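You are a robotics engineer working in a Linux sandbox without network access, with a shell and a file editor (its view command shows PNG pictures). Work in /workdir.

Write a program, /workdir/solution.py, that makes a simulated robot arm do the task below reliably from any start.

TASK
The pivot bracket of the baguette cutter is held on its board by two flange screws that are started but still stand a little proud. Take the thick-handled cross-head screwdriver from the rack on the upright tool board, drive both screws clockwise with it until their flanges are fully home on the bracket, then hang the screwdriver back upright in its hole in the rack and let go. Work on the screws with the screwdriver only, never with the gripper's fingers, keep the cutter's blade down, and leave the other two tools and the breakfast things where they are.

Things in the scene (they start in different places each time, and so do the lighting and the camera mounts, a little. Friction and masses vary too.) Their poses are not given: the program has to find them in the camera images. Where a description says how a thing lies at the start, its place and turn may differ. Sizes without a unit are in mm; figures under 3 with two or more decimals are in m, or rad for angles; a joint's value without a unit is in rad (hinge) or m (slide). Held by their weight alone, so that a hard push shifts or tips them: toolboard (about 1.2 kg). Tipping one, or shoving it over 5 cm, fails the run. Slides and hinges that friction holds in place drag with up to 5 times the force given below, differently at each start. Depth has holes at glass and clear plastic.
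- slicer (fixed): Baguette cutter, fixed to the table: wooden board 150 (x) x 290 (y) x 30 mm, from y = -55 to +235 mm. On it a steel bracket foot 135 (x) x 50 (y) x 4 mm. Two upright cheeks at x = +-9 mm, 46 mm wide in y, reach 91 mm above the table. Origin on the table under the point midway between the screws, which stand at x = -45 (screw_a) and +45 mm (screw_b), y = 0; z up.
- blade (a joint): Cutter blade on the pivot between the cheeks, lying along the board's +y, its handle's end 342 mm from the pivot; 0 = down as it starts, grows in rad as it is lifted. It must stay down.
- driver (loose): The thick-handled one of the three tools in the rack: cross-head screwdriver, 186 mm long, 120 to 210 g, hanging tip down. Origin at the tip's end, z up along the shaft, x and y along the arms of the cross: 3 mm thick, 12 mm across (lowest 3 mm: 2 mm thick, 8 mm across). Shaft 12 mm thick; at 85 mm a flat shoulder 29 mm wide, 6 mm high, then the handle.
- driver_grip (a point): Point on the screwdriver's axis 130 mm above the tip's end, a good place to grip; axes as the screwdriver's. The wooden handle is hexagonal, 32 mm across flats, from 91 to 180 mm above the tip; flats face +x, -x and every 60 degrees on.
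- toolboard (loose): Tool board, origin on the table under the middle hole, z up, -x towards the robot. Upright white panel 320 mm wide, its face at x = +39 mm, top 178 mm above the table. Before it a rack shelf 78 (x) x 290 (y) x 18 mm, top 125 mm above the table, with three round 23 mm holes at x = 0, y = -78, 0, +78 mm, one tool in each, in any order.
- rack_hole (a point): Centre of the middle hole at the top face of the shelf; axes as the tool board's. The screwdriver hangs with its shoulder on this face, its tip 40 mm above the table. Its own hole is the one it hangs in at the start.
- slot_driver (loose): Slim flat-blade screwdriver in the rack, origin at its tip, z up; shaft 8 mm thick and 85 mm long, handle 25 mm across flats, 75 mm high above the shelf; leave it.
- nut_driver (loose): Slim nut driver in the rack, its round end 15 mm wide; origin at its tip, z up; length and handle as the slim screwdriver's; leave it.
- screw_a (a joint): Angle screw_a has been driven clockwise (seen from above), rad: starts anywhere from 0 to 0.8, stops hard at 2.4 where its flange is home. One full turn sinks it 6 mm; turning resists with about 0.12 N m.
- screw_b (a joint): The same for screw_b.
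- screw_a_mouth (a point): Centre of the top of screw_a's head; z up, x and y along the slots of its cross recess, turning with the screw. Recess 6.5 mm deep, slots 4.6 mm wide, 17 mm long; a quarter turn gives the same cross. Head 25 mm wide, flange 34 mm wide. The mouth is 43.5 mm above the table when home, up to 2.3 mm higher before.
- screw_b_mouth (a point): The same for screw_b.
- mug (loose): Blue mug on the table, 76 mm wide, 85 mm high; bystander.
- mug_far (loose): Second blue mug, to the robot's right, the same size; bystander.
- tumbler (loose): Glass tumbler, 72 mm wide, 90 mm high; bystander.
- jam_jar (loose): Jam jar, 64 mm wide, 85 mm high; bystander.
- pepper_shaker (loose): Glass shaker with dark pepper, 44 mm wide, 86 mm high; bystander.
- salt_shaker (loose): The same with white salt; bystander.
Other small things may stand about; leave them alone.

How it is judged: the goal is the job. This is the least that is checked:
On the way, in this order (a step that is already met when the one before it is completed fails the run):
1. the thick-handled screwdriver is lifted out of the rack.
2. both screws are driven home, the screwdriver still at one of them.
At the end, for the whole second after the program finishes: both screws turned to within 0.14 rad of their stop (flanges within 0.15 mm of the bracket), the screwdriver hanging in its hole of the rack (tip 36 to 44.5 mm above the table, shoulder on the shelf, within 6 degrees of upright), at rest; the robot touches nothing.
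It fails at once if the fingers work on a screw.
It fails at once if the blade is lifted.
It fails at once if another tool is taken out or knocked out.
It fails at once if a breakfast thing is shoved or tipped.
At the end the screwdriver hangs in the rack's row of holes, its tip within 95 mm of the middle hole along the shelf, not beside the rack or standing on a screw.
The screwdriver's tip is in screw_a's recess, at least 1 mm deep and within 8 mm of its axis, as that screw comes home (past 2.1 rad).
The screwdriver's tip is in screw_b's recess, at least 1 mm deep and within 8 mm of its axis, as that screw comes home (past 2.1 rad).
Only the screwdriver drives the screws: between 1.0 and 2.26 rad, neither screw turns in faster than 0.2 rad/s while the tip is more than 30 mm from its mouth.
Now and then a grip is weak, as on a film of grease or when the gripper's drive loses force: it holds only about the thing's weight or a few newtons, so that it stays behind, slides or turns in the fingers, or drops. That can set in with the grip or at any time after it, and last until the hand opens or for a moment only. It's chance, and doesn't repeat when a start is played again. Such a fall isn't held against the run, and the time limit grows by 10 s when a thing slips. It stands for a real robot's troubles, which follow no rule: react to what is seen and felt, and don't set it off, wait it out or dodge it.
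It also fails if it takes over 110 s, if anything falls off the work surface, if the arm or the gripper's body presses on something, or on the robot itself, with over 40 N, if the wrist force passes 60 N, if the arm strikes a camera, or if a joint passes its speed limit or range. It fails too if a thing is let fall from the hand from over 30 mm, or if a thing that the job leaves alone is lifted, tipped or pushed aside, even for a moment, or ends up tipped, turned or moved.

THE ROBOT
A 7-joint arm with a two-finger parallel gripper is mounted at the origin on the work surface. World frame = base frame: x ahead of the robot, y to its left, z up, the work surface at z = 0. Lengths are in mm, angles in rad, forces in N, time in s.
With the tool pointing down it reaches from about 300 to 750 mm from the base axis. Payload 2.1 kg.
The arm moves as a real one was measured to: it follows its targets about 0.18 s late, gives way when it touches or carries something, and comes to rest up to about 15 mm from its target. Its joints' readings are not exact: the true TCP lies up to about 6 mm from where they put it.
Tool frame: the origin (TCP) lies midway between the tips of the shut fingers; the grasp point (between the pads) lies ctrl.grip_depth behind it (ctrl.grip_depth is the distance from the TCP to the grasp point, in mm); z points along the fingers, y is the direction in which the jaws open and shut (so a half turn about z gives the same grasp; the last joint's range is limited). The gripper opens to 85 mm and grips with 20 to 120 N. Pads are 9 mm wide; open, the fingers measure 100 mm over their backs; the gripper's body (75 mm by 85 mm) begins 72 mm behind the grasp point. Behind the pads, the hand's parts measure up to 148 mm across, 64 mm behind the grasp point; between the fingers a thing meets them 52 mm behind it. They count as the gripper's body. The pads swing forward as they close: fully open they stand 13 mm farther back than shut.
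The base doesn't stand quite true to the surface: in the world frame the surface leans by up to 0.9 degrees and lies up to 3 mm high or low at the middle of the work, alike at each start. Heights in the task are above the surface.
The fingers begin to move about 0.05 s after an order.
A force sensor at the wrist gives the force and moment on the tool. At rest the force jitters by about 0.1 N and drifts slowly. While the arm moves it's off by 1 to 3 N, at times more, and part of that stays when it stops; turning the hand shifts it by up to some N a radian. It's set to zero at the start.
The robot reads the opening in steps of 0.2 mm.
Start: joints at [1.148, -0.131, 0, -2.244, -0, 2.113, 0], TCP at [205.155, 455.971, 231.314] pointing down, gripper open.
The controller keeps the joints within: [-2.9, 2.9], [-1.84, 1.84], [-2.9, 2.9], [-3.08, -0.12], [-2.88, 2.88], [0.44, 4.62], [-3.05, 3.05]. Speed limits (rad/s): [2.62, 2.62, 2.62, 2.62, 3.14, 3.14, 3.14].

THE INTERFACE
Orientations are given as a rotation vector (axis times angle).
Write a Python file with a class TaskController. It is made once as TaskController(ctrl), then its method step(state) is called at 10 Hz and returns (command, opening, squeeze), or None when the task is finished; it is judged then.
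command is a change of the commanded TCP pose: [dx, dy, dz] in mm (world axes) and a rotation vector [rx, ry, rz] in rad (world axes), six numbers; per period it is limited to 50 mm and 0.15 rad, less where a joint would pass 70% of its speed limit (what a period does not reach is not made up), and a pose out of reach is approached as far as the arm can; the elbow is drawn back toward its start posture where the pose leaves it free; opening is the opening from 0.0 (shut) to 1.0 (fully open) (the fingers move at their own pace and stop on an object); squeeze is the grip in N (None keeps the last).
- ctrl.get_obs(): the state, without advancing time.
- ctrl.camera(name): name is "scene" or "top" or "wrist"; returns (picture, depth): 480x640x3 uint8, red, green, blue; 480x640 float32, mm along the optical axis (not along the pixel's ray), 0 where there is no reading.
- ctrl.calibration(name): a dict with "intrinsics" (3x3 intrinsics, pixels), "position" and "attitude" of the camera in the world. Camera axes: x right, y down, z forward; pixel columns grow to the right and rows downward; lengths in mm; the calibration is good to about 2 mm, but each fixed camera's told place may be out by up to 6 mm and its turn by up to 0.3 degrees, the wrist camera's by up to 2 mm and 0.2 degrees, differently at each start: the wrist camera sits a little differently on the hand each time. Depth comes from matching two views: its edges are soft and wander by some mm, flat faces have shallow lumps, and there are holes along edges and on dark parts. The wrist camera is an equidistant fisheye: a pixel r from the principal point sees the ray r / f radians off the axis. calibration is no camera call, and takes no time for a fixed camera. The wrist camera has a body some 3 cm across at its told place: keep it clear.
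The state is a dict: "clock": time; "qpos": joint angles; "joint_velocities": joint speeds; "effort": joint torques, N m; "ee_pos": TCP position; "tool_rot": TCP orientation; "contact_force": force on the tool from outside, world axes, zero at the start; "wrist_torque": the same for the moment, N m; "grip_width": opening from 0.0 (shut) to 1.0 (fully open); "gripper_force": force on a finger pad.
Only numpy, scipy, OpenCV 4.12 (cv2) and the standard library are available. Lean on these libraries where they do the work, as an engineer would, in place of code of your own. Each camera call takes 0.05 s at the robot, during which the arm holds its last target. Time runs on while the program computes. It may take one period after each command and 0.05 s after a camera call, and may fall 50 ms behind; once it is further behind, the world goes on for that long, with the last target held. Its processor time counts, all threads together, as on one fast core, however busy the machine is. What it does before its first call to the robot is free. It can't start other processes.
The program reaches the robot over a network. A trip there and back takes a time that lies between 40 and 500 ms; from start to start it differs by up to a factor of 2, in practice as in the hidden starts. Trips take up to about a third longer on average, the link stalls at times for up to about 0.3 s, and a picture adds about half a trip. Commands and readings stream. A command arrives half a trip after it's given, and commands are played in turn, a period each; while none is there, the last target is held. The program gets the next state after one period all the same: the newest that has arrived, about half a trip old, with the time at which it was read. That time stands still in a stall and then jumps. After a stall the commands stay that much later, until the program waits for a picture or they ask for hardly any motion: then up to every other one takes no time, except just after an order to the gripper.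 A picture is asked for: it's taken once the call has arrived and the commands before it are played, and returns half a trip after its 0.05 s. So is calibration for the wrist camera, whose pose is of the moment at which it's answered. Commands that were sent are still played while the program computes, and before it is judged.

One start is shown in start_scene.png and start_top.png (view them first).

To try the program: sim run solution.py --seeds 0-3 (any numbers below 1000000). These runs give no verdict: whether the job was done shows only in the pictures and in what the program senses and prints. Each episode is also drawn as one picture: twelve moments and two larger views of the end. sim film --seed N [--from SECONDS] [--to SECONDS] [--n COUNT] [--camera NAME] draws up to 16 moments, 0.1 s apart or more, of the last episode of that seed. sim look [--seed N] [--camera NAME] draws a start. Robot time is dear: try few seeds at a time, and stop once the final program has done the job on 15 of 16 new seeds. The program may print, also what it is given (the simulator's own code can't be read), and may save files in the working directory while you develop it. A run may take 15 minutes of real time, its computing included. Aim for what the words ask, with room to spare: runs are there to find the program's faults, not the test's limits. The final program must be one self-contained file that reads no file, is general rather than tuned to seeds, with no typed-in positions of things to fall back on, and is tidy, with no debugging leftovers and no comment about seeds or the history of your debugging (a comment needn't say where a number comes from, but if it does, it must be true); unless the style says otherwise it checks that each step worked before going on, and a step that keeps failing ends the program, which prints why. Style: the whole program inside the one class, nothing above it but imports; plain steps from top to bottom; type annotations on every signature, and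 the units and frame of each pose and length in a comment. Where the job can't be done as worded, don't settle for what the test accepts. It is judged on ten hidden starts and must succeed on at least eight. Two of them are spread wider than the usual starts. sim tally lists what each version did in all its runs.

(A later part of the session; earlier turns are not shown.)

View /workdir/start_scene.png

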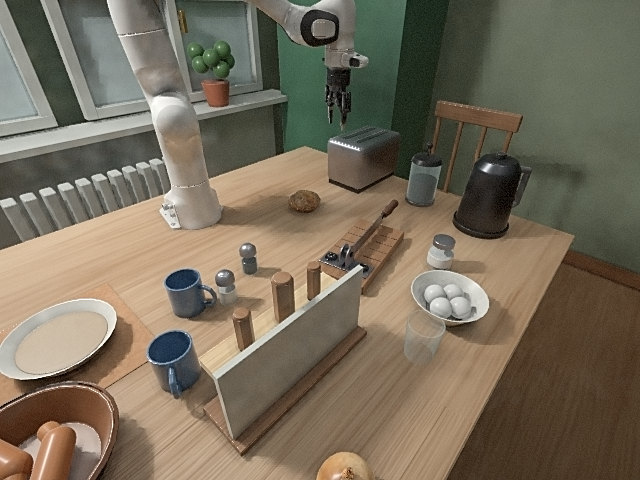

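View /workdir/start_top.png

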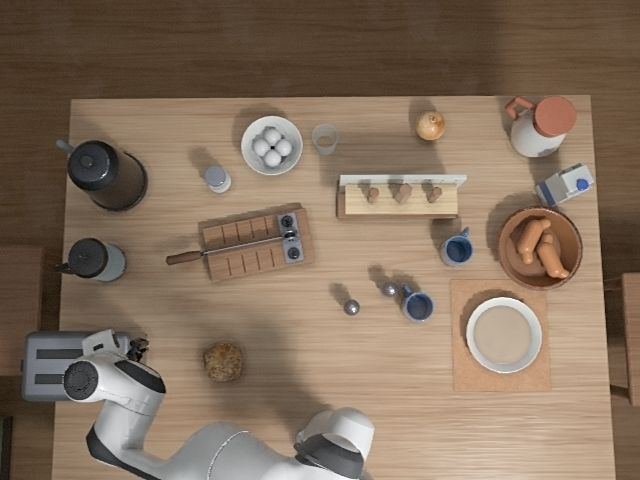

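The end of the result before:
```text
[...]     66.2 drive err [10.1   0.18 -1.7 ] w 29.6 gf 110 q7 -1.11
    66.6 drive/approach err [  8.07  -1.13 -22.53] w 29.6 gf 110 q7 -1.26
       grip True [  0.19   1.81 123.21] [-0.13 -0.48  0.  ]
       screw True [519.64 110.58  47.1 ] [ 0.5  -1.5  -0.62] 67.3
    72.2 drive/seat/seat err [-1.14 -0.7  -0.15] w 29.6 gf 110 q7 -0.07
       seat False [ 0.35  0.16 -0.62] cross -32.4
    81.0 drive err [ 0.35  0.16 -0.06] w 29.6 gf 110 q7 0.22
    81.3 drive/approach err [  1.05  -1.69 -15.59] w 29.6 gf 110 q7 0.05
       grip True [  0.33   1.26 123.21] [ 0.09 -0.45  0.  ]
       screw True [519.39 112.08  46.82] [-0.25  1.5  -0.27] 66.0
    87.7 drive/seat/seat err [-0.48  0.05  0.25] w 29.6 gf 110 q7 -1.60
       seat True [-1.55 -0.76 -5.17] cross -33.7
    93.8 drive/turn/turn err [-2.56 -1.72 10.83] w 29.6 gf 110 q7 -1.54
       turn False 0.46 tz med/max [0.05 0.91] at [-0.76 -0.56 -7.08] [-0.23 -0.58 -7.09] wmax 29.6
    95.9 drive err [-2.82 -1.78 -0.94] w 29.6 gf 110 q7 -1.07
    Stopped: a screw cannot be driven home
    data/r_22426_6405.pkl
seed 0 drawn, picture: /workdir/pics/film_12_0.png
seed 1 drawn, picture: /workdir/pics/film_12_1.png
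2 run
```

```bash
cd /workdir; cat > lg.py <<'E'
import pickle,sys,numpy as np
from scipy.spatial.transform import Rotation as R
np.set_printoptions(precision=1,suppress=True,linewidth=200,floatmode='fixed')
log,pics,x=pickle.load(open(sys.argv[1],'rb'));a,b=map(float,sys.argv[2:4]);n=int(sys.argv[4]) if len(sys.argv)>4 else 1
for l in log[::n]:
  if a<=l['clock']<=b:
    t=l['wrist_torque'];z=R.from_rotvec(l['tool_rot']).apply([0,0,1])
    print(f"{l['clock']:.1f}",l['w'].split('/')[-1][:6],l['aim'],'e',l['now']-l['aim'],'tr',l['trim'],f"y {l['yaw']:.2f} {l['hyaw']:.2f} F",l['contact_force'],f"T {t[0]:.2f} {t[1]:.2f} {t[2]:.2f} w{l['grip_width']*85:.1f}",np.degrees(z[:2]))
E
python3 lg.py data/r_22447_6404.pkl 16.5 23.5; python3 lg.py data/r_22447_6404.pkl 23.5 32 2; python3 lg.py data/r_22426_6405.pkl 16 25.5 2;python3 lg.py data/r_22426_6405.pkl 50.5 53.5
```

```text
16.5 wait [519.9  79.6  55.9] e [-16.1  16.7   1.2] tr [ 0.5 -0.1  1.4] y 2.15 2.11 F [-6.7 -1.2 -1.9] T -0.08 0.16 -0.00 w29.6 [-1.1 -0.6]
16.6 wait [519.9  79.6  55.9] e [-15.3  15.7   1.3] tr [ 0.5 -0.1  1.4] y 2.15 2.11 F [-6.6 -1.3 -1.9] T -0.09 0.17 -0.01 w29.6 [-1.1 -0.6]
16.8 wait [519.9  79.6  55.9] e [-13.2  12.2   1.4] tr [ 0.5 -0.1  1.4] y 2.15 2.11 F [-6.7 -1.6 -1.9] T -0.08 0.16 -0.00 w29.6 [-0.9 -0.6]
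16.9 wait [519.9  79.6  55.9] e [-11.2   8.5   0.7] tr [ 0.5 -0.1  1.4] y 2.15 2.12 F [-6.0 -2.0 -1.5] T -0.14 0.15 0.01 w29.6 [-0.7 -0.5]
17.0 settle [519.9  79.6  55.9] e [-10.1   5.5  -0.8] tr [ 2.5 -2.1  2.0] y 2.15 2.12 F [-6.5 -2.6 -2.1] T -0.18 0.15 0.00 w29.6 [-0.7 -0.5]
17.1 settle [519.9  79.6  55.9] e [-9.9  4.5 -2.1] tr [ 4.5 -3.6  3.0] y 2.15 2.12 F [-6.3 -2.2 -1.8] T -0.14 0.16 -0.00 w29.6 [-0.8 -0.5]
17.2 settle [519.9  79.6  55.9] e [-9.9  4.5 -2.6] tr [ 6.5 -4.3  3.7] y 2.15 2.12 F [-6.4 -1.9 -1.5] T -0.14 0.16 0.00 w29.6 [-0.8 -0.5]
17.2 settle [519.9  79.6  55.9] e [-9.9  4.5 -2.6] tr [ 8.5 -4.7  4.1] y 2.15 2.12 F [-6.8 -1.6 -1.7] T -0.12 0.17 0.01 w29.6 [-0.8 -0.5]
17.3 settle [519.9  79.6  55.9] e [-9.8  4.3 -2.6] tr [ 9.6 -4.8  4.3] y 2.15 2.12 F [-6.4 -1.7 -1.8] T -0.10 0.17 0.00 w29.6 [-0.8 -0.5]
17.5 settle [519.9  79.6  55.9] e [-9.3  3.1 -2.6] tr [11.0 -5.3  4.7] y 2.15 2.13 F [-6.4 -2.4 -2.0] T -0.13 0.17 0.00 w29.6 [-0.8 -0.5]
17.5 settle [519.9  79.6  55.9] e [-9.0  2.0 -2.5] tr [12.5 -5.7  5.3] y 2.15 2.13 F [-6.5 -2.0 -2.2] T -0.14 0.18 0.01 w29.6 [-0.7 -0.5]
17.6 settle [519.9  79.6  55.9] e [-8.1  0.9 -2.1] tr [13.8 -5.7  5.8] y 2.15 2.13 F [-6.5 -2.0 -2.6] T -0.14 0.18 0.01 w29.6 [-0.7 -0.5]
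17.8 settle [519.9  79.6  55.9] e [-6.3  0.4 -1.4] tr [14.5 -5.5  5.9] y 2.15 2.13 F [-7.0 -1.6 -2.0] T -0.13 0.19 -0.00 w29.6 [-0.6 -0.5]
17.9 settle [519.9  79.6  55.9] e [-4.5  0.2 -0.9] tr [14.6 -5.4  5.8] y 2.15 2.13 F [-6.6 -1.6 -2.0] T -0.12 0.19 0.00 w29.6 [-0.5 -0.5]
18.0 settle [519.9  79.6  55.9] e [-2.6  0.1 -0.6] tr [14.3 -5.4  5.7] y 2.15 2.13 F [-6.4 -1.7 -1.7] T -0.12 0.17 0.00 w29.6 [-0.4 -0.4]
18.1 settle [519.9  79.6  55.9] e [-0.9  0.1 -0.3] tr [14.1 -5.6  5.8] y 2.15 2.13 F [-6.2 -1.8 -1.8] T -0.12 0.18 0.00 w29.6 [-0.3 -0.4]
18.1 settle [519.9  79.6  55.9] e [ 0.7  0.1 -0.1] tr [13.4 -5.7  5.9] y 2.15 2.13 F [-6.2 -1.8 -1.9] T -0.12 0.17 0.00 w29.6 [-0.3 -0.4]
18.3 settle [519.9  79.6  55.9] e [ 1.7  0.2 -0.2] tr [12.9 -5.7  6.0] y 2.15 2.13 F [-6.5 -1.8 -2.2] T -0.12 0.18 0.01 w29.6 [-0.3 -0.4]
18.3 settle [519.9  79.6  55.9] e [ 1.9  0.2 -0.3] tr [12.5 -5.7  6.2] y 2.15 2.13 F [-6.2 -2.2 -2.1] T -0.13 0.17 0.01 w29.6 [-0.3 -0.4]
18.4 settle [519.9  79.6  55.9] e [ 1.9  0.2 -0.4] tr [12.2 -5.7  6.3] y 2.15 2.13 F [-6.5 -1.9 -1.9] T -0.15 0.17 0.00 w29.6 [-0.3 -0.4]
18.6 settle [519.9  79.6  55.9] e [ 1.9  0.1 -0.5] tr [12.0 -5.7  6.4] y 2.15 2.13 F [-6.4 -2.0 -1.9] T -0.13 0.18 0.00 w29.6 [-0.3 -0.4]
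18.6 settle [519.9  79.6  55.9] e [ 1.9  0.1 -0.5] tr [11.5 -5.8  6.5] y 2.15 2.13 F [-6.3 -2.2 -2.2] T -0.14 0.18 0.01 w29.6 [-0.3 -0.4]
18.8 settle [519.9  79.6  55.9] e [ 1.9  0.0 -0.5] tr [11.0 -5.8  6.7] y 2.15 2.13 F [-6.6 -2.0 -2.0] T -0.14 0.18 -0.00 w29.6 [-0.3 -0.4]
18.9 settle [519.9  79.6  55.9] e [ 1.9  0.0 -0.5] tr [10.6 -5.7  6.8] y 2.15 2.13 F [-6.3 -2.1 -1.9] T -0.15 0.18 0.01 w29.6 [-0.3 -0.4]
19.0 settle [519.9  79.6  55.9] e [ 1.9 -0.0 -0.5] tr [10.2 -5.7  6.9] y 2.15 2.13 F [-6.7 -1.9 -2.0] T -0.14 0.18 0.00 w29.6 [-0.3 -0.4]
19.1 settle [519.9  79.6  55.9] e [ 1.9 -0.0 -0.5] tr [ 9.9 -5.7  7.1] y 2.15 2.13 F [-6.5 -2.1 -2.0] T -0.14 0.18 0.01 w29.6 [-0.3 -0.4]
19.2 settle [519.9  79.6  55.9] e [ 1.9 -0.0 -0.5] tr [ 9.5 -5.7  7.2] y 2.15 2.13 F [-6.2 -1.9 -2.0] T -0.13 0.18 0.01 w29.6 [-0.3 -0.4]
19.3 settle [519.9  79.6  55.9] e [ 1.9 -0.0 -0.5] tr [ 9.1 -5.7  7.4] y 2.15 2.13 F [-6.4 -2.1 -2.0] T -0.14 0.19 0.01 w29.6 [-0.3 -0.4]
19.4 settle [519.9  79.6  55.9] e [ 1.9 -0.0 -0.5] tr [ 8.6 -5.7  7.5] y 2.15 2.13 F [-6.6 -2.1 -2.0] T -0.13 0.18 0.00 w29.6 [-0.3 -0.4]
19.4 settle [519.9  79.6  55.9] e [ 1.9 -0.0 -0.5] tr [ 8.2 -5.7  7.6] y 2.15 2.13 F [-6.5 -2.0 -2.0] T -0.13 0.18 -0.01 w29.6 [-0.3 -0.4]
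19.6 settle [519.9  79.6  55.9] e [ 1.9 -0.0 -0.5] tr [ 7.9 -5.7  7.7] y 2.15 2.13 F [-6.4 -2.3 -1.8] T -0.14 0.18 0.01 w29.6 [-0.3 -0.4]
19.7 settle [519.9  79.6  55.9] e [ 1.9 -0.0 -0.5] tr [ 7.5 -5.7  7.9] y 2.15 2.13 F [-6.5 -1.9 -1.9] T -0.14 0.18 0.00 w29.6 [-0.3 -0.4]
19.8 settle [519.9  79.6  55.9] e [ 1.9  0.0 -0.5] tr [ 7.1 -5.7  8.0] y 2.15 2.13 F [-6.4 -2.2 -2.1] T -0.14 0.17 0.01 w29.6 [-0.3 -0.4]
19.9 settle [519.9  79.6  55.9] e [ 1.9 -0.0 -0.5] tr [ 6.7 -5.7  8.2] y 2.15 2.13 F [-6.3 -2.1 -1.7] T -0.14 0.17 0.01 w29.6 [-0.3 -0.4]
20.0 move [519.9  79.6  55.6] e [ 1.9 -0.0 -0.3] tr [ 6.3 -5.7  8.2] y 2.15 2.13 F [-6.2 -2.2 -1.8] T -0.13 0.19 0.00 w29.6 [-0.3 -0.4]
20.1 move [519.9  79.6  55.0] e [ 1.9 -0.0  0.3] tr [ 5.9 -5.7  8.2] y 2.15 2.13 F [-6.2 -2.2 -1.9] T -0.14 0.18 0.01 w29.6 [-0.3 -0.4]
20.2 move [519.9  79.6  54.1] e [ 1.9 -0.0  1.2] tr [ 5.5 -5.7  8.2] y 2.15 2.13 F [-6.5 -2.0 -1.8] T -0.14 0.18 0.00 w29.6 [-0.3 -0.4]
20.3 move [519.9  79.6  53.0] e [ 1.9 -0.0  2.4] tr [ 5.1 -5.7  8.2] y 2.15 2.13 F [-6.3 -1.9 -1.9] T -0.14 0.17 -0.00 w29.6 [-0.3 -0.4]
20.4 move [519.9  79.6  51.7] e [ 1.9 -0.0  3.6] tr [ 4.7 -5.7  8.2] y 2.15 2.13 F [-6.3 -2.0 -1.9] T -0.13 0.18 0.01 w29.6 [-0.3 -0.4]
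20.4 move [519.9  79.6  50.4] e [ 1.9 -0.0  5.0] tr [ 4.3 -5.7  8.2] y 2.15 2.13 F [-6.3 -2.0 -1.9] T -0.13 0.18 0.00 w29.6 [-0.3 -0.4]
20.6 move [519.9  79.6  49.0] e [ 1.9 -0.0  6.4] tr [ 3.9 -5.7  8.2] y 2.15 2.13 F [-6.3 -2.1 -1.9] T -0.14 0.18 0.00 w29.6 [-0.3 -0.4]
20.7 move [519.9  79.6  47.7] e [ 1.9 -0.0  7.6] tr [ 3.5 -5.7  8.2] y 2.15 2.13 F [-6.3 -1.9 -1.9] T -0.13 0.17 0.01 w29.6 [-0.3 -0.4]
20.7 move [519.9  79.6  46.6] e [ 1.7 -0.0  8.6] tr [ 3.2 -5.7  8.2] y 2.15 2.13 F [-6.4 -1.7 -1.8] T -0.12 0.17 -0.00 w29.6 [-0.3 -0.4]
20.9 move [519.9  79.6  45.7] e [ 0.4 -0.1  8.6] tr [ 3.6 -5.6  8.2] y 2.15 2.13 F [-6.4 -1.9 -1.8] T -0.13 0.17 0.01 w29.6 [-0.4 -0.4]
20.9 move [519.9  79.6  45.1] e [-0.6 -0.3  8.4] tr [ 4.4 -5.4  8.2] y 2.15 2.13 F [-6.6 -2.1 -2.1] T -0.12 0.18 0.00 w29.6 [-0.5 -0.4]
21.1 move [519.9  79.6  44.9] e [-2.5 -0.5  7.3] tr [ 5.7 -5.2  8.2] y 2.15 2.13 F [-6.3 -2.0 -1.8] T -0.13 0.16 0.00 w29.6 [-0.7 -0.5]
21.2 seat [519.9  79.6  44.9] e [-3.7 -0.6  6.4] tr [ 6.7 -5.0  8.2] y 2.15 2.13 F [-6.3 -1.9 -1.8] T -0.12 0.17 0.00 w29.6 [-0.8 -0.5]
21.3 seat [519.9  79.6  44.9] e [-4.5 -0.7  5.6] tr [ 7.4 -4.8  8.2] y 2.15 2.13 F [-6.3 -1.6 -1.5] T -0.12 0.17 0.00 w29.6 [-0.9 -0.5]
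21.3 seat [519.9  79.6  44.9] e [-4.5 -0.6  5.3] tr [ 8.0 -4.7  8.2] y 2.15 2.13 F [-6.5 -1.7 -1.6] T -0.12 0.18 0.00 w29.6 [-0.9 -0.5]
21.5 seat [519.9  79.6  44.9] e [-4.2 -0.5  5.3] tr [ 8.6 -4.6  8.2] y 2.15 2.13 F [-6.4 -1.2 -1.8] T -0.11 0.16 0.00 w29.6 [-0.8 -0.5]
21.6 seat [519.9  79.6  44.9] e [-3.9 -0.4  5.2] tr [ 9.3 -4.6  8.2] y 2.15 2.13 F [-6.7 -1.2 -1.7] T -0.12 0.16 -0.00 w29.6 [-0.8 -0.5]
21.7 seat [519.9  79.6  44.9] e [-3.7 -0.3  4.9] tr [10.1 -4.5  8.2] y 2.15 2.13 F [-6.4 -1.4 -2.0] T -0.11 0.15 0.00 w29.6 [-0.8 -0.5]
21.8 seat [519.9  79.6  44.9] e [-3.5 -0.2  4.6] tr [10.8 -4.5  8.2] y 2.15 2.13 F [-6.3 -1.0 -2.0] T -0.10 0.15 -0.01 w29.6 [-0.8 -0.5]
21.9 seat [519.9  79.6  44.9] e [-3.4 -0.2  4.3] tr [11.3 -4.5  8.2] y 2.21 2.13 F [-6.1 -1.5 -1.5] T -0.12 0.16 -0.01 w29.6 [-0.8 -0.5]
22.0 seat [520.0  79.6  43.4] e [-3.3 -0.2  5.5] tr [11.3 -4.5  8.2] y 2.13 2.13 F [-6.1 -1.3 -1.8] T -0.11 0.17 -0.00 w29.6 [-0.8 -0.5]
22.1 seat [519.9  79.6  41.9] e [-3.1 -0.2  6.9] tr [11.3 -4.5  8.2] y 2.18 2.13 F [-6.2 -1.6 -1.0] T -0.12 0.21 -0.00 w29.6 [-0.7 -0.5]
22.1 seat [519.9  79.6  40.4] e [-2.9 -0.2  8.4] tr [11.3 -4.5  8.2] y 2.23 2.13 F [-6.6 -1.5 -1.6] T -0.12 0.19 -0.01 w29.6 [-0.7 -0.5]
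22.1 seat [519.9  79.6  38.9] e [-2.9 -0.3  9.9] tr [11.3 -4.5  8.2] y 2.25 2.13 F [-6.6 -1.5 -1.6] T -0.12 0.19 -0.01 w29.6 [-0.7 -0.5]
22.4 seat [519.9  79.6  37.4] e [-2.1 -0.8 11.2] tr [11.3 -4.5  8.2] y 2.24 2.15 F [-6.7 -1.2 -0.2] T -0.10 0.22 -0.00 w29.6 [-0.6 -0.5]
22.5 seat [519.8  79.6  35.9] e [-1.5 -0.9 12.6] tr [11.3 -4.5  8.2] y 2.20 2.15 F [-6.7 -1.6 -0.2] T -0.18 0.28 -0.01 w29.6 [-0.6 -0.5]
22.6 seat [519.9  79.6  35.9] e [-1.1 -0.6 11.8] tr [11.3 -4.5  8.2] y 2.14 2.16 F [-6.6 -2.1 -2.1] T -0.13 0.16 -0.00 w29.6 [-0.5 -0.4]
22.6 seat [519.9  79.6  35.9] e [-1.0 -0.4 10.1] tr [11.3 -4.5  8.2] y 2.08 2.19 F [-7.0 -2.3 -1.7] T -0.13 0.17 -0.00 w29.6 [-0.6 -0.4]
22.8 turn [519.9  79.6  34.9] e [-0.5 -0.3  9.3] tr [11.3 -4.5  8.2] y 2.06 2.21 F [-6.7 -2.1 -1.4] T -0.11 0.16 0.00 w29.6 [-0.6 -0.4]
22.9 turn [519.9  79.7  34.9] e [-0.4 -0.3  7.7] tr [11.3 -4.5  8.2] y 2.02 2.21 F [-6.4 -1.6 -1.8] T -0.12 0.17 -0.01 w29.6 [-0.6 -0.4]
22.9 turn [519.8  79.8  34.9] e [ 0.1 -0.7  7.3] tr [11.3 -4.5  8.2] y 1.96 2.21 F [-7.4 -1.2  1.8] T 0.04 0.39 -0.01 w29.6 [-0.6 -0.4]
23.1 turn [519.7  79.9  34.9] e [ 0.6 -1.0  7.3] tr [11.3 -4.5  8.2] y 1.88 2.17 F [-7.4 -1.8  1.7] T 0.07 0.34 -0.00 w29.6 [-0.6 -0.4]
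23.2 turn [519.6  80.0  34.9] e [ 0.8 -1.0  7.3] tr [11.3 -4.5  8.2] y 1.79 2.13 F [-7.1 -1.2  1.0] T 0.01 0.30 -0.01 w29.6 [-0.6 -0.4]
23.2 turn [519.5  80.2  34.9] e [ 0.9 -1.2  7.3] tr [11.3 -4.5  8.2] y 1.70 2.10 F [-6.7 -1.0  1.1] T 0.15 0.31 0.00 w29.6 [-0.6 -0.4]
23.4 turn [519.2  80.3  34.9] e [ 1.3 -1.1  7.3] tr [11.3 -4.5  8.2] y 1.61 2.05 F [-6.9 -0.7  1.8] T 0.05 0.60 0.02 w29.6 [-0.6 -0.4]
23.5 turn [518.5  80.4  34.9] e [ 2.1 -1.0  7.3] tr [11.3 -4.5  8.2] y 1.52 1.99 F [-8.3 -1.4  2.4] T -0.00 1.19 0.03 w29.6 [-0.6 -0.4]
23.6 turn [517.7  80.4  34.9] e [ 2.9 -0.8  7.3] tr [11.3 -4.5  8.2] y 1.43 1.92 F [-7.8 -1.3  3.4] T -0.14 1.50 0.15 w29.6 [-0.6 -0.5]
23.8 turn [516.2  80.4  34.9] e [ 4.4 -0.6  7.2] tr [11.3 -4.5  8.2] y 1.25 1.76 F [-7.2 -0.0  2.6] T -0.10 1.26 0.14 w29.6 [-0.7 -0.5]
24.0 turn [515.0  80.5  34.9] e [ 5.7 -0.6  7.0] tr [11.3 -4.5  8.2] y 1.07 1.59 F [-4.7  0.0  0.9] T -0.07 1.06 0.14 w29.6 [-0.7 -0.5]
24.1 turn [513.9  80.6  34.9] e [ 6.8 -0.7  7.0] tr [11.3 -4.5  8.2] y 0.89 1.50 F [-5.0  0.2  0.2] T -0.02 0.98 0.15 w29.6 [-0.7 -0.5]
24.4 turn [513.0  80.9  34.9] e [ 7.8 -1.1  6.7] tr [11.3 -4.5  8.2] y 0.71 1.24 F [-2.3  0.4  0.8] T 0.12 0.75 0.14 w29.6 [-0.8 -0.5]
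24.5 turn [512.3  81.3  34.9] e [ 8.6 -1.5  6.6] tr [11.3 -4.5  8.2] y 0.60 1.12 F [-2.1  0.2  0.1] T 0.18 0.74 0.13 w29.6 [-0.9 -0.5]
24.8 turn [511.7  81.9  34.9] e [ 9.2 -2.3  6.4] tr [11.3 -4.5  8.2] y 0.56 0.91 F [-0.6  0.2 -0.3] T 0.33 0.59 0.12 w29.6 [-0.9 -0.5]
24.9 turn [511.3  82.6  34.9] e [ 9.7 -3.1  6.3] tr [11.3 -4.5  8.2] y 0.51 0.76 F [ 1.0  0.6 -0.7] T 0.40 0.49 0.10 w29.6 [-0.9 -0.5]
25.2 turn [510.9  83.3  34.9] e [10.2 -3.8  6.2] tr [11.3 -4.5  8.2] y 0.47 0.64 F [ 1.7 -0.4 -0.6] T 0.43 0.46 0.09 w29.6 [-1.0 -0.6]
25.4 turn [510.5  84.0  34.9] e [10.5 -4.5  6.2] tr [11.3 -4.5  8.2] y 0.43 0.59 F [ 1.9 -0.6 -0.5] T 0.37 0.42 0.11 w29.6 [-1.0 -0.6]
25.5 turn [510.3  84.6  34.9] e [10.8 -5.2  6.2] tr [11.3 -4.5  8.2] y 0.38 0.55 F [ 2.2 -1.2 -0.2] T 0.32 0.40 0.14 w29.6 [-1.0 -0.6]
25.8 turn [510.0  85.1  34.9] e [11.1 -5.6  6.2] tr [11.3 -4.5  8.2] y 0.34 0.50 F [ 2.6 -1.5  0.4] T 0.21 0.35 0.14 w29.6 [-1.0 -0.6]
25.8 turn [509.8  85.6  34.9] e [11.3 -6.1  6.2] tr [11.3 -4.5  8.2] y 0.29 0.49 F [ 2.6 -1.2  0.2] T 0.21 0.35 0.14 w29.6 [-1.0 -0.6]
26.2 turn [509.6  85.9  34.9] e [11.5 -6.4  6.2] tr [11.3 -4.5  8.2] y 0.25 0.41 F [ 3.2 -2.9 -0.7] T 0.07 0.30 0.17 w29.6 [-1.0 -0.6]
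26.4 turn [509.5  86.2  34.9] e [11.7 -6.7  6.2] tr [11.3 -4.5  8.2] y 0.21 0.37 F [ 3.3 -2.9 -0.5] T 0.04 0.27 0.19 w29.6 [-1.0 -0.6]
26.6 turn [509.4  86.4  34.9] e [11.8 -6.9  6.2] tr [11.3 -4.5  8.2] y 0.16 0.32 F [ 3.3 -3.2 -0.2] T 0.03 0.27 0.21 w29.6 [-1.0 -0.6]
26.8 turn [509.3  86.6  34.9] e [11.9 -7.2  6.2] tr [11.3 -4.5  8.2] y 0.12 0.28 F [ 3.7 -3.6 -0.5] T 0.02 0.25 0.22 w29.6 [-1.0 -0.6]
26.9 turn [509.2  86.8  34.9] e [12.0 -7.4  6.2] tr [11.3 -4.5  8.2] y 0.07 0.25 F [ 3.6 -3.3 -0.4] T 0.01 0.24 0.23 w29.6 [-1.0 -0.6]
27.2 turn [509.1  87.0  34.9] e [12.0 -7.7  6.1] tr [11.3 -4.5  8.2] y 0.03 0.19 F [ 3.9 -3.6 -0.2] T 0.04 0.21 0.26 w29.6 [-1.0 -0.6]
27.4 turn [509.1  87.2  34.9] e [12.1 -7.9  6.1] tr [11.3 -4.5  8.2] y -0.01 0.15 F [ 4.2 -4.0 -0.6] T 0.03 0.19 0.26 w29.6 [-1.0 -0.6]
27.6 turn [509.1  87.5  34.9] e [12.0 -8.2  6.1] tr [11.3 -4.5  8.2] y -0.06 0.12 F [ 4.1 -4.1 -0.1] T 0.03 0.18 0.31 w29.6 [-1.0 -0.5]
27.8 turn [509.2  87.6  34.9] e [11.9 -8.4  6.1] tr [11.3 -4.5  8.2] y -0.10 0.07 F [ 4.4 -4.4 -0.1] T -0.02 0.11 0.42 w29.6 [-1.0 -0.5]
28.0 turn [509.4  87.8  34.9] e [11.8 -8.6  6.1] tr [11.3 -4.5  8.2] y -0.15 0.03 F [ 4.6 -4.7 -2.2] T 0.00 0.02 0.47 w29.6 [-1.0 -0.5]
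28.2 turn [509.6  87.9  34.9] e [11.4 -8.7  6.1] tr [11.3 -4.5  8.2] y -0.19 -0.01 F [ 5.0 -4.6 -0.5] T -0.06 -0.00 0.54 w29.6 [-1.0 -0.5]
28.4 turn [509.8  88.0  34.9] e [11.3 -8.8  6.1] tr [11.3 -4.5  8.2] y -0.23 -0.05 F [ 4.6 -5.3  3.1] T -0.09 0.11 0.60 w29.6 [-1.0 -0.5]
28.4 turn [510.0  88.1  34.9] e [11.0 -9.0  6.1] tr [11.3 -4.5  8.2] y -0.28 -0.06 F [ 4.3 -5.2  1.1] T -0.04 0.02 0.63 w29.6 [-1.0 -0.5]
28.8 turn [510.3  88.2  34.9] e [10.6 -9.1  6.1] tr [11.3 -4.5  8.2] y -0.32 -0.13 F [ 5.2 -5.5 -0.9] T -0.08 -0.12 0.74 w29.6 [-1.0 -0.5]
28.9 turn [510.7  88.2  34.9] e [10.2 -9.1  6.1] tr [11.3 -4.5  8.2] y -0.37 -0.16 F [ 5.8 -6.1  1.5] T -0.13 -0.14 0.78 w29.6 [-1.0 -0.5]
29.2 turn [511.1  88.2  34.9] e [ 9.7 -9.1  6.1] tr [11.3 -4.5  8.2] y -0.41 -0.20 F [ 6.0 -7.1 -0.6] T -0.16 -0.17 0.78 w29.6 [-1.0 -0.5]
29.4 turn [511.6  88.2  34.9] e [ 9.2 -9.1  6.1] tr [11.3 -4.5  8.2] y -0.45 -0.25 F [ 5.5 -7.0  1.5] T -0.20 -0.16 0.84 w29.6 [-1.0 -0.4]
29.6 turn [511.8  87.9  34.9] e [ 8.9 -8.8  6.1] tr [11.3 -4.5  8.2] y -0.50 -0.29 F [ 4.0 -7.6  0.3] T -0.45 0.23 0.35 w29.6 [-1.0 -0.4]
29.8 turn [510.8  87.4  34.9] e [ 8.8 -8.5  6.0] tr [11.3 -4.5  8.2] y -0.54 -0.36 F [ 2.7 -8.1  3.9] T -0.55 0.97 -0.00 w29.6 [-1.1 -0.4]
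30.0 turn [509.7  86.8  34.9] e [ 9.0 -7.7  6.0] tr [11.3 -4.5  8.2] y -0.59 -0.41 F [ 2.2 -8.2  2.9] T -0.55 1.03 0.02 w29.6 [-1.2 -0.3]
30.1 turn [508.7  86.2  34.9] e [ 9.9 -7.1  6.0] tr [11.3 -4.5  8.2] y -0.63 -0.45 F [ 2.4 -9.1  3.2] T -0.62 0.96 0.08 w29.6 [-1.3 -0.3]
30.4 turn [507.6  85.5  34.9] e [10.9 -6.5  6.0] tr [11.3 -4.5  8.2] y -0.67 -0.49 F [ 3.2 -9.3  2.5] T -0.65 0.93 0.12 w29.6 [-1.3 -0.3]
30.6 turn [506.5  84.9  34.9] e [11.6 -5.9  6.0] tr [11.3 -4.5  8.2] y -0.72 -0.54 F [ 1.7 -9.9  3.8] T -0.61 1.09 0.06 w29.6 [-1.3 -0.3]
30.8 turn [505.3  84.3  34.9] e [12.6 -5.4  6.1] tr [11.3 -4.5  8.2] y -0.76 -0.58 F [ 1.8 -9.6  3.1] T -0.57 0.96 0.16 w29.6 [-1.3 -0.2]
31.0 turn [504.5  83.8  34.9] e [13.3 -5.0  6.0] tr [11.3 -4.5  8.2] y -0.81 -0.62 F [  2.1 -10.1   3.7] T -0.48 0.80 0.23 w29.6 [-1.3 -0.2]
31.2 turn [503.9  83.4  34.9] e [13.7 -4.6  6.0] tr [11.3 -4.5  8.2] y -0.85 -0.66 F [ 3.3 -9.6  4.4] T -0.46 0.58 0.28 w29.6 [-1.3 -0.2]
31.3 turn [504.2  83.2  34.9] e [13.0 -4.4  6.0] tr [11.3 -4.5  8.2] y -0.89 -0.70 F [ 4.4 -9.7  2.2] T -0.27 -0.07 0.33 w29.6 [-1.3 -0.1]
31.6 turn [504.7  83.0  34.9] e [12.3 -4.4  6.0] tr [11.3 -4.5  8.2] y -0.94 -0.74 F [ 4.7 -9.9  0.3] T -0.21 -0.29 0.41 w29.6 [-1.3 -0.1]
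31.8 turn [505.3  82.9  34.9] e [11.7 -4.3  6.0] tr [11.3 -4.5  8.2] y -0.98 -0.78 F [ 4.2 -9.8  1.2] T -0.26 -0.24 0.49 w29.6 [-1.3 -0.1]
31.8 move [505.3  82.9  50.4] e [11.7 -4.3 -9.4] tr [11.3 -4.5  8.2] y -0.98 -0.80 F [ 5.3 -9.9 -2.3] T -0.16 -0.45 0.50 w29.6 [-1.3 -0.1]
16.2 wait [519.1 111.8  53.5] e [-14.4  13.3   2.5] tr [-1.1 -4.5  2.1] y 1.89 1.85 F [ 1.7  2.9 -1.5] T -0.05 -0.06 -0.03 w29.6 [-1.5  0.7]
16.4 wait [519.1 111.8  53.5] e [-11.4   7.6   2.7] tr [-1.1 -4.5  2.1] y 1.89 1.86 F [ 1.7  3.0 -1.3] T -0.06 -0.06 -0.03 w29.6 [-1.2  0.8]
16.6 settle [519.1 111.8  53.5] e [-9.0 -0.5  1.5] tr [ 0.9 -4.1  1.1] y 1.89 1.86 F [ 1.7  2.7 -1.4] T -0.13 -0.06 -0.03 w29.6 [-1.1  0.8]
16.8 settle [519.1 111.8  53.5] e [-9.0 -0.6  0.9] tr [ 4.9 -3.5  0.8] y 1.89 1.86 F [ 1.5  3.0 -0.9] T -0.09 -0.05 -0.03 w29.6 [-1.2  0.8]
16.9 settle [519.1 111.8  53.5] e [-8.8  0.8  0.6] tr [ 7.4 -5.0  0.9] y 1.89 1.86 F [ 1.8  2.9 -0.9] T -0.08 -0.04 -0.03 w29.6 [-1.1  0.8]
17.1 settle [519.1 111.8  53.5] e [-7.6  1.0 -1.3] tr [ 9.7 -5.1  1.9] y 1.89 1.86 F [ 2.0  3.3 -1.2] T -0.06 -0.06 -0.03 w29.6 [-1.1  0.9]
17.4 settle [519.1 111.8  53.5] e [-6.7 -0.7 -3.0] tr [12.5 -3.8  3.5] y 1.89 1.86 F [ 2.2  2.7 -1.5] T -0.09 -0.05 -0.03 w29.6 [-1.0  0.8]
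17.5 settle [519.1 111.8  53.5] e [-5.4 -1.6 -2.7] tr [13.8 -3.4  4.2] y 1.89 1.86 F [ 2.1  2.6 -1.5] T -0.10 -0.04 -0.03 w29.6 [-1.0  0.8]
17.8 settle [519.1 111.8  53.5] e [-0.9 -0.2 -0.8] tr [13.0 -3.9  4.1] y 1.89 1.86 F [ 2.0  3.1 -1.0] T -0.10 -0.05 -0.04 w29.6 [-0.7  0.9]
17.9 settle [519.1 111.8  53.5] e [ 1.8  1.1 -0.2] tr [11.5 -4.7  4.2] y 1.89 1.86 F [ 1.8  3.1 -1.3] T -0.08 -0.04 -0.03 w29.6 [-0.6  1.0]
18.2 settle [519.1 111.8  53.5] e [ 2.4  1.0 -0.3] tr [10.9 -4.9  4.5] y 1.89 1.86 F [ 1.6  2.7 -1.1] T -0.08 -0.03 -0.02 w29.6 [-0.6  1.0]
18.4 settle [519.1 111.8  53.5] e [ 2.6  0.4 -0.3] tr [ 9.8 -5.0  4.6] y 1.89 1.86 F [ 1.7  2.7 -1.1] T -0.08 -0.04 -0.03 w29.6 [-0.6  0.9]
18.6 settle [519.1 111.8  53.5] e [ 2.6  0.1 -0.3] tr [ 8.6 -5.0  4.8] y 1.89 1.86 F [ 1.5  2.4 -1.4] T -0.09 -0.04 -0.03 w29.6 [-0.6  0.9]
18.8 settle [519.1 111.8  53.5] e [ 2.6  0.1 -0.3] tr [ 7.8 -5.1  5.0] y 1.89 1.86 F [ 1.8  2.5 -1.1] T -0.09 -0.04 -0.03 w29.6 [-0.6  0.9]
19.0 settle [519.1 111.8  53.5] e [ 2.6  0.3 -0.4] tr [ 6.7 -5.4  5.2] y 1.89 1.86 F [ 2.0  2.3 -1.3] T -0.08 -0.04 -0.02 w29.6 [-0.6  0.9]
19.2 settle [519.1 111.8  53.5] e [ 2.5  0.4 -0.4] tr [ 5.7 -5.6  5.4] y 1.89 1.86 F [ 1.7  2.3 -1.2] T -0.08 -0.04 -0.02 w29.6 [-0.6  0.9]
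19.4 settle [519.1 111.8  53.5] e [ 2.6  0.3 -0.4] tr [ 4.7 -5.7  5.6] y 1.89 1.86 F [ 1.8  2.2 -1.3] T -0.09 -0.04 -0.03 w29.6 [-0.5  0.9]
19.6 move [519.1 111.8  53.2] e [ 2.6  0.2 -0.2] tr [ 3.6 -5.8  5.7] y 1.89 1.86 F [ 1.9  2.2 -1.1] T -0.09 -0.04 -0.04 w29.6 [-0.6  0.9]
19.8 move [519.1 111.8  51.7] e [2.6 0.2 1.4] tr [ 2.6 -6.0  5.7] y 1.89 1.86 F [ 1.7  2.2 -1.5] T -0.09 -0.03 -0.03 w29.6 [-0.5  0.9]
19.9 move [519.1 111.8  49.3] e [2.5 0.3 3.8] tr [ 1.6 -6.2  5.7] y 1.89 1.86 F [ 1.8  2.2 -1.1] T -0.09 -0.04 -0.02 w29.6 [-0.5  0.9]
20.1 move [519.1 111.8  46.6] e [2.2 0.3 6.3] tr [ 0.8 -6.3  5.7] y 1.89 1.86 F [ 1.7  2.3 -1.3] T -0.08 -0.04 -0.04 w29.6 [-0.6  0.9]
20.4 move [519.1 111.8  44.2] e [ 0.1 -0.2  7.0] tr [ 1.4 -6.0  5.7] y 1.89 1.86 F [ 2.1  2.7 -1.6] T -0.09 -0.05 -0.03 w29.6 [-0.8  0.8]
20.6 move [519.1 111.8  42.7] e [-3.1 -0.9  6.2] tr [ 3.6 -5.3  5.7] y 1.89 1.86 F [ 2.0  2.4 -1.3] T -0.08 -0.05 -0.04 w29.6 [-1.1  0.8]
20.8 seat [519.1 111.8  42.5] e [-4.5 -1.1  5.2] tr [ 5.2 -4.8  5.7] y 1.89 1.86 F [1.9 2.2 0.7] T -0.10 0.04 -0.03 w29.6 [-1.2  0.7]
21.0 seat [519.1 111.8  42.5] e [-4.1 -0.9  5.3] tr [ 6.4 -4.5  5.7] y 1.89 1.86 F [ 1.9  2.4 -0.9] T -0.09 -0.04 -0.04 w29.6 [-1.1  0.8]
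21.2 seat [519.1 111.8  42.5] e [-3.6 -0.6  5.2] tr [ 7.9 -4.2  5.7] y 1.89 1.86 F [ 2.0  2.2 -0.6] T -0.09 -0.02 -0.03 w29.6 [-1.1  0.8]
21.4 seat [519.1 111.8  42.5] e [-3.3 -0.5  5.2] tr [ 9.1 -4.0  5.7] y 1.89 1.86 F [ 2.1  2.4 -0.3] T -0.10 0.01 -0.03 w29.6 [-1.0  0.8]
21.6 seat [519.1 111.8  42.5] e [-3.0 -0.4  5.1] tr [10.1 -3.8  5.7] y 2.00 1.86 F [1.9 2.4 0.1] T -0.09 0.03 -0.04 w29.6 [-1.0  0.8]
21.7 seat [519.1 111.8  42.5] e [-2.7 -0.3  5.1] tr [11.2 -3.7  5.7] y 2.11 1.86 F [1.5 2.3 0.3] T -0.10 0.04 -0.04 w29.6 [-1.0  0.8]
22.0 seat [519.1 111.8  42.5] e [-2.4 -0.2  4.9] tr [12.1 -3.7  5.7] y 2.22 1.94 F [ 1.6  3.1 -0.2] T -0.07 0.00 -0.04 w29.6 [-0.9  0.8]
22.2 seat [519.1 111.8  42.5] e [-2.1 -0.1  4.3] tr [12.8 -3.6  5.7] y 2.31 2.05 F [ 2.7  3.8 -1.1] T -0.11 -0.25 -0.06 w29.6 [-0.9  0.8]
22.4 seat [519.3 111.9  39.5] e [-1.5 -0.0  5.7] tr [12.8 -3.6  5.7] y 2.17 2.16 F [ 2.2  4.2 -1.1] T -0.00 -0.17 -0.07 w29.6 [-1.0  0.8]
22.5 seat [519.1 111.9  36.5] e [-0.4  0.2  8.4] tr [12.8 -3.6  5.7] y 2.23 2.24 F [ 1.0  4.8 -0.1] T -0.09 0.30 -0.04 w29.6 [-1.0  0.8]
22.8 seat [518.7 112.3  33.5] e [-0.0 -0.6 11.2] tr [12.8 -3.6  5.7] y 2.18 2.22 F [1.5 4.8 1.3] T 0.14 0.24 -0.06 w29.6 [-1.0  0.8]
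23.0 seat [518.3 112.3  33.5] e [ 0.2 -0.3 11.1] tr [12.8 -3.6  5.7] y 2.07 2.25 F [1.3 5.1 3.1] T -0.03 0.28 -0.07 w29.6 [-1.0  0.8]
23.2 seat [517.7 112.6  33.5] e [ 1.0 -0.8 11.0] tr [12.8 -3.6  5.7] y 1.99 2.25 F [0.9 5.2 4.0] T 0.24 0.45 -0.05 w29.6 [-1.0  0.8]
23.4 seat [517.0 112.9  33.5] e [ 1.9 -1.2 10.9] tr [12.8 -3.6  5.7] y 2.02 2.18 F [0.6 4.5 3.9] T 0.08 0.42 -0.03 w29.6 [-1.0  0.8]
23.6 seat [516.4 113.0  33.5] e [ 2.8 -1.3 10.8] tr [12.8 -3.6  5.7] y 2.13 2.09 F [1.1 4.2 3.6] T -0.00 0.39 -0.05 w29.6 [-0.9  0.8]
23.8 seat [515.9 113.1  33.5] e [ 3.4 -1.2 10.8] tr [12.8 -3.6  5.7] y 2.22 2.08 F [1.1 3.6 3.3] T -0.13 0.39 -0.04 w29.6 [-0.9  0.8]
24.0 seat [515.1 112.7  33.5] e [ 4.0 -0.5 10.8] tr [12.8 -3.6  5.7] y 2.20 2.14 F [1.0 4.1 4.5] T -0.33 0.58 -0.04 w29.6 [-0.9  0.7]
24.2 seat [514.1 112.6  33.5] e [ 4.9 -0.3 10.8] tr [12.8 -3.6  5.7] y 2.10 2.22 F [-0.4  4.0  6.9] T -0.22 0.81 -0.04 w29.6 [-0.9  0.7]
24.4 seat [512.8 112.3  33.5] e [ 6.2  0.0 10.8] tr [12.8 -3.6  5.7] y 2.00 2.24 F [-0.2  3.9  7.0] T -0.30 0.91 -0.05 w29.6 [-0.9  0.7]
24.6 seat [511.8 112.5  33.5] e [ 7.2 -0.5 10.8] tr [12.8 -3.6  5.7] y 2.00 2.20 F [0.4 4.7 5.8] T 0.08 0.63 -0.04 w29.6 [-0.9  0.7]
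24.8 seat [511.3 112.7  33.5] e [ 7.9 -0.4 10.8] tr [12.8 -3.6  5.7] y 2.10 2.11 F [1.7 4.5 3.5] T 0.07 0.30 -0.05 w29.6 [-0.9  0.7]
25.0 seat [510.9 112.9  33.5] e [ 8.4 -0.6 10.8] tr [12.8 -3.6  5.7] y 2.20 2.08 F [1.9 3.9 3.7] T 0.02 0.24 -0.05 w29.6 [-0.9  0.7]
25.2 seat [510.4 112.5  33.5] e [ 8.9  0.2 10.8] tr [12.8 -3.6  5.7] y 2.22 2.11 F [1.3 3.2 4.2] T -0.35 0.42 -0.05 w29.6 [-0.9  0.7]
25.4 turn [509.4 112.0  32.5] e [ 9.7  0.8 11.9] tr [12.8 -3.6  5.7] y 2.16 2.20 F [-0.2  3.0  5.8] T -0.61 0.88 -0.04 w29.6 [-0.9  0.7]
50.5 seat [519.1 111.5  34.8] e [-0.1  0.7  8.2] tr [-3.5  3.0  3.2] y 1.60 1.41 F [ 1.6 -0.8  2.6] T -0.57 -0.26 0.01 w29.6 [-0.6  0.1]
50.6 seat [519.3 111.1  33.3] e [-0.2  1.3  9.7] tr [-3.5  3.0  3.2] y 1.59 1.42 F [ 2.3 -1.2  2.9] T -0.70 -0.26 -0.01 w29.6 [-0.5  0.1]
50.7 seat [519.3 110.8  31.8] e [-0.3  1.8 11.1] tr [-3.5  3.0  3.2] y 1.56 1.49 F [1.4 0.2 3.8] T -0.50 -0.10 -0.01 w29.6 [-0.5  0.1]
50.8 seat [519.2 110.6  31.8] e [-0.4  2.1 11.0] tr [-3.5  3.0  3.2] y 1.50 1.54 F [1.8 0.9 4.4] T -0.33 0.01 -0.01 w29.6 [-0.5  0.1]
50.9 seat [519.1 110.5  31.8] e [-0.3  2.2 10.9] tr [-3.5  3.0  3.2] y 1.44 1.58 F [1.8 1.6 5.4] T -0.23 0.11 -0.02 w29.6 [-0.5  0.1]
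51.0 seat [519.4 110.2  31.8] e [-0.4  2.6 10.5] tr [-3.5  3.0  3.2] y 1.39 1.60 F [3.1 1.1 0.1] T -0.44 -0.51 -0.00 w29.6 [-0.5  0.1]
51.1 turn [519.3 109.7  30.8] e [-0.6  3.0  8.8] tr [-3.5  3.0  3.2] y 1.37 1.60 F [ 0.9 -0.2 15.4] T -0.78 0.11 0.01 w29.6 [-0.3  0.1]
51.2 turn [519.3 109.4  30.8] e [-0.3  3.0  8.9] tr [-3.5  3.0  3.2] y 1.33 1.59 F [1.8 0.5 4.5] T -0.52 -0.05 0.01 w29.6 [-0.2  0.1]
51.3 turn [519.4 109.0  30.8] e [-0.3  3.2  8.9] tr [-3.5  3.0  3.2] y 1.27 1.54 F [2.0 0.2 4.7] T -0.67 -0.18 -0.00 w29.6 [-0.2  0.1]
51.4 turn [519.4 108.5  30.8] e [-0.3  3.5  8.9] tr [-3.5  3.0  3.2] y 1.19 1.51 F [ 2.0 -0.0  4.2] T -0.65 -0.13 0.04 w29.6 [-0.2  0.1]
51.5 turn [519.4 108.2  30.8] e [-0.2  3.6  8.9] tr [-3.5  3.0  3.2] y 1.10 1.46 F [ 1.4 -1.0  5.3] T -0.60 -0.02 0.14 w29.6 [-0.2  0.1]
51.6 turn [519.4 107.8  30.8] e [-0.1  3.9  8.9] tr [-3.5  3.0  3.2] y 1.01 1.43 F [ 0.8 -0.1  5.6] T -0.54 0.01 0.23 w29.6 [-0.2  0.1]
51.7 turn [519.3 107.5  30.8] e [-0.0  4.1  8.9] tr [-3.5  3.0  3.2] y 0.92 1.40 F [ 0.9 -0.0  5.4] T -0.49 0.07 0.31 w29.6 [-0.2  0.1]
51.8 turn [519.2 107.3  30.8] e [0.2 4.2 8.9] tr [-3.5  3.0  3.2] y 0.83 1.33 F [ 0.7 -0.2  5.5] T -0.46 0.09 0.43 w29.6 [-0.2  0.1]
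51.9 turn [519.0 107.0  30.8] e [0.4 4.4 8.8] tr [-3.5  3.0  3.2] y 0.74 1.26 F [-0.1 -0.8  5.7] T -0.44 0.20 0.61 w29.6 [-0.2  0.2]
52.0 turn [518.8 106.7  30.8] e [0.5 4.5 8.9] tr [-3.5  3.0  3.2] y 0.65 1.19 F [-0.2 -1.3  6.2] T -0.46 0.17 0.75 w29.6 [-0.2  0.2]
52.1 turn [518.7 106.5  30.8] e [0.8 4.6 8.9] tr [-3.5  3.0  3.2] y 0.56 1.10 F [-0.6 -1.1  5.8] T -0.37 0.20 0.97 w29.6 [-0.2  0.2]
52.2 wait [518.7 106.5  30.8] e [0.7 4.5 8.9] tr [-3.5  3.0  3.2] y 0.56 1.02 F [-1.1 -1.7  8.3] T -0.40 0.28 1.06 w29.6 [-0.1  0.2]
52.3 wait [518.7 106.5  30.8] e [0.7 4.4 8.9] tr [-3.5  3.0  3.2] y 0.56 0.95 F [-1.1 -1.4  6.0] T -0.44 0.13 1.13 w29.6 [-0.1  0.2]
52.4 move [518.7 106.5  31.1] e [0.4 4.2 8.6] tr [-3.5  3.0  3.2] y 0.60 0.85 F [-1.2 -1.3  5.8] T -0.44 0.12 -0.15 w29.6 [-0.1  0.2]
52.5 move [518.7 106.5  32.0] e [0.4 3.7 7.7] tr [-3.5  3.0  3.2] y 0.68 0.73 F [-2.2 -1.5  5.8] T -0.25 0.22 -0.19 w29.6 [-0.0  0.2]
52.6 move [518.7 106.5  33.2] e [0.5 3.7 6.5] tr [-3.5  3.0  3.2] y 0.79 0.65 F [-2.4 -1.7  6.1] T -0.20 0.20 -0.17 w29.6 [0.0 0.2]
52.7 move [518.7 106.5  34.5] e [0.6 3.7 5.3] tr [-3.5  3.0  3.2] y 0.91 0.62 F [-3.2 -1.2  6.1] T -0.17 0.21 -0.16 w29.6 [0.0 0.2]
52.8 move [518.7 106.5  35.6] e [0.6 3.7 4.1] tr [-3.5  3.0  3.2] y 1.03 0.62 F [-2.6 -1.2  5.7] T -0.14 0.19 -0.16 w29.6 [0.0 0.2]
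52.9 move [518.7 106.5  36.5] e [0.6 3.8 3.2] tr [-3.5  3.0  3.2] y 1.11 0.63 F [-2.6 -1.3  5.4] T -0.40 0.05 -0.15 w29.6 [0.0 0.2]
53.0 move [518.7 106.5  36.8] e [0.7 3.8 3.0] tr [-3.5  3.0  3.2] y 1.14 0.69 F [-2.3 -1.1  4.9] T -0.29 0.12 -0.15 w29.6 [0.0 0.2]
53.1 wait [518.7 106.5  36.8] e [0.8 4.0 3.0] tr [-3.5  3.0  3.2] y 1.14 0.81 F [-1.6 -0.8  3.8] T -0.18 0.18 -0.13 w29.6 [0.0 0.2]
53.2 wait [518.7 106.5  36.8] e [0.8 4.1 3.1] tr [-3.5  3.0  3.2] y 1.14 0.88 F [-1.2 -1.1  4.2] T -0.10 0.30 -0.14 w29.6 [0.1 0.2]
53.3 move [518.7 106.5  40.7] e [ 0.9  4.3 -0.6] tr [-3.5  3.0  3.2] y 1.14 1.02 F [-1.8 -0.8  4.1] T -0.03 0.39 -0.13 w29.6 [0.1 0.2]
53.4 move [518.7 106.5  49.3] e [ 0.9  4.5 -9.2] tr [-3.5  3.0  3.2] y 1.14 1.08 F [-1.7 -0.2  3.9] T -0.01 0.40 -0.11 w29.6 [0.1 0.2]
```

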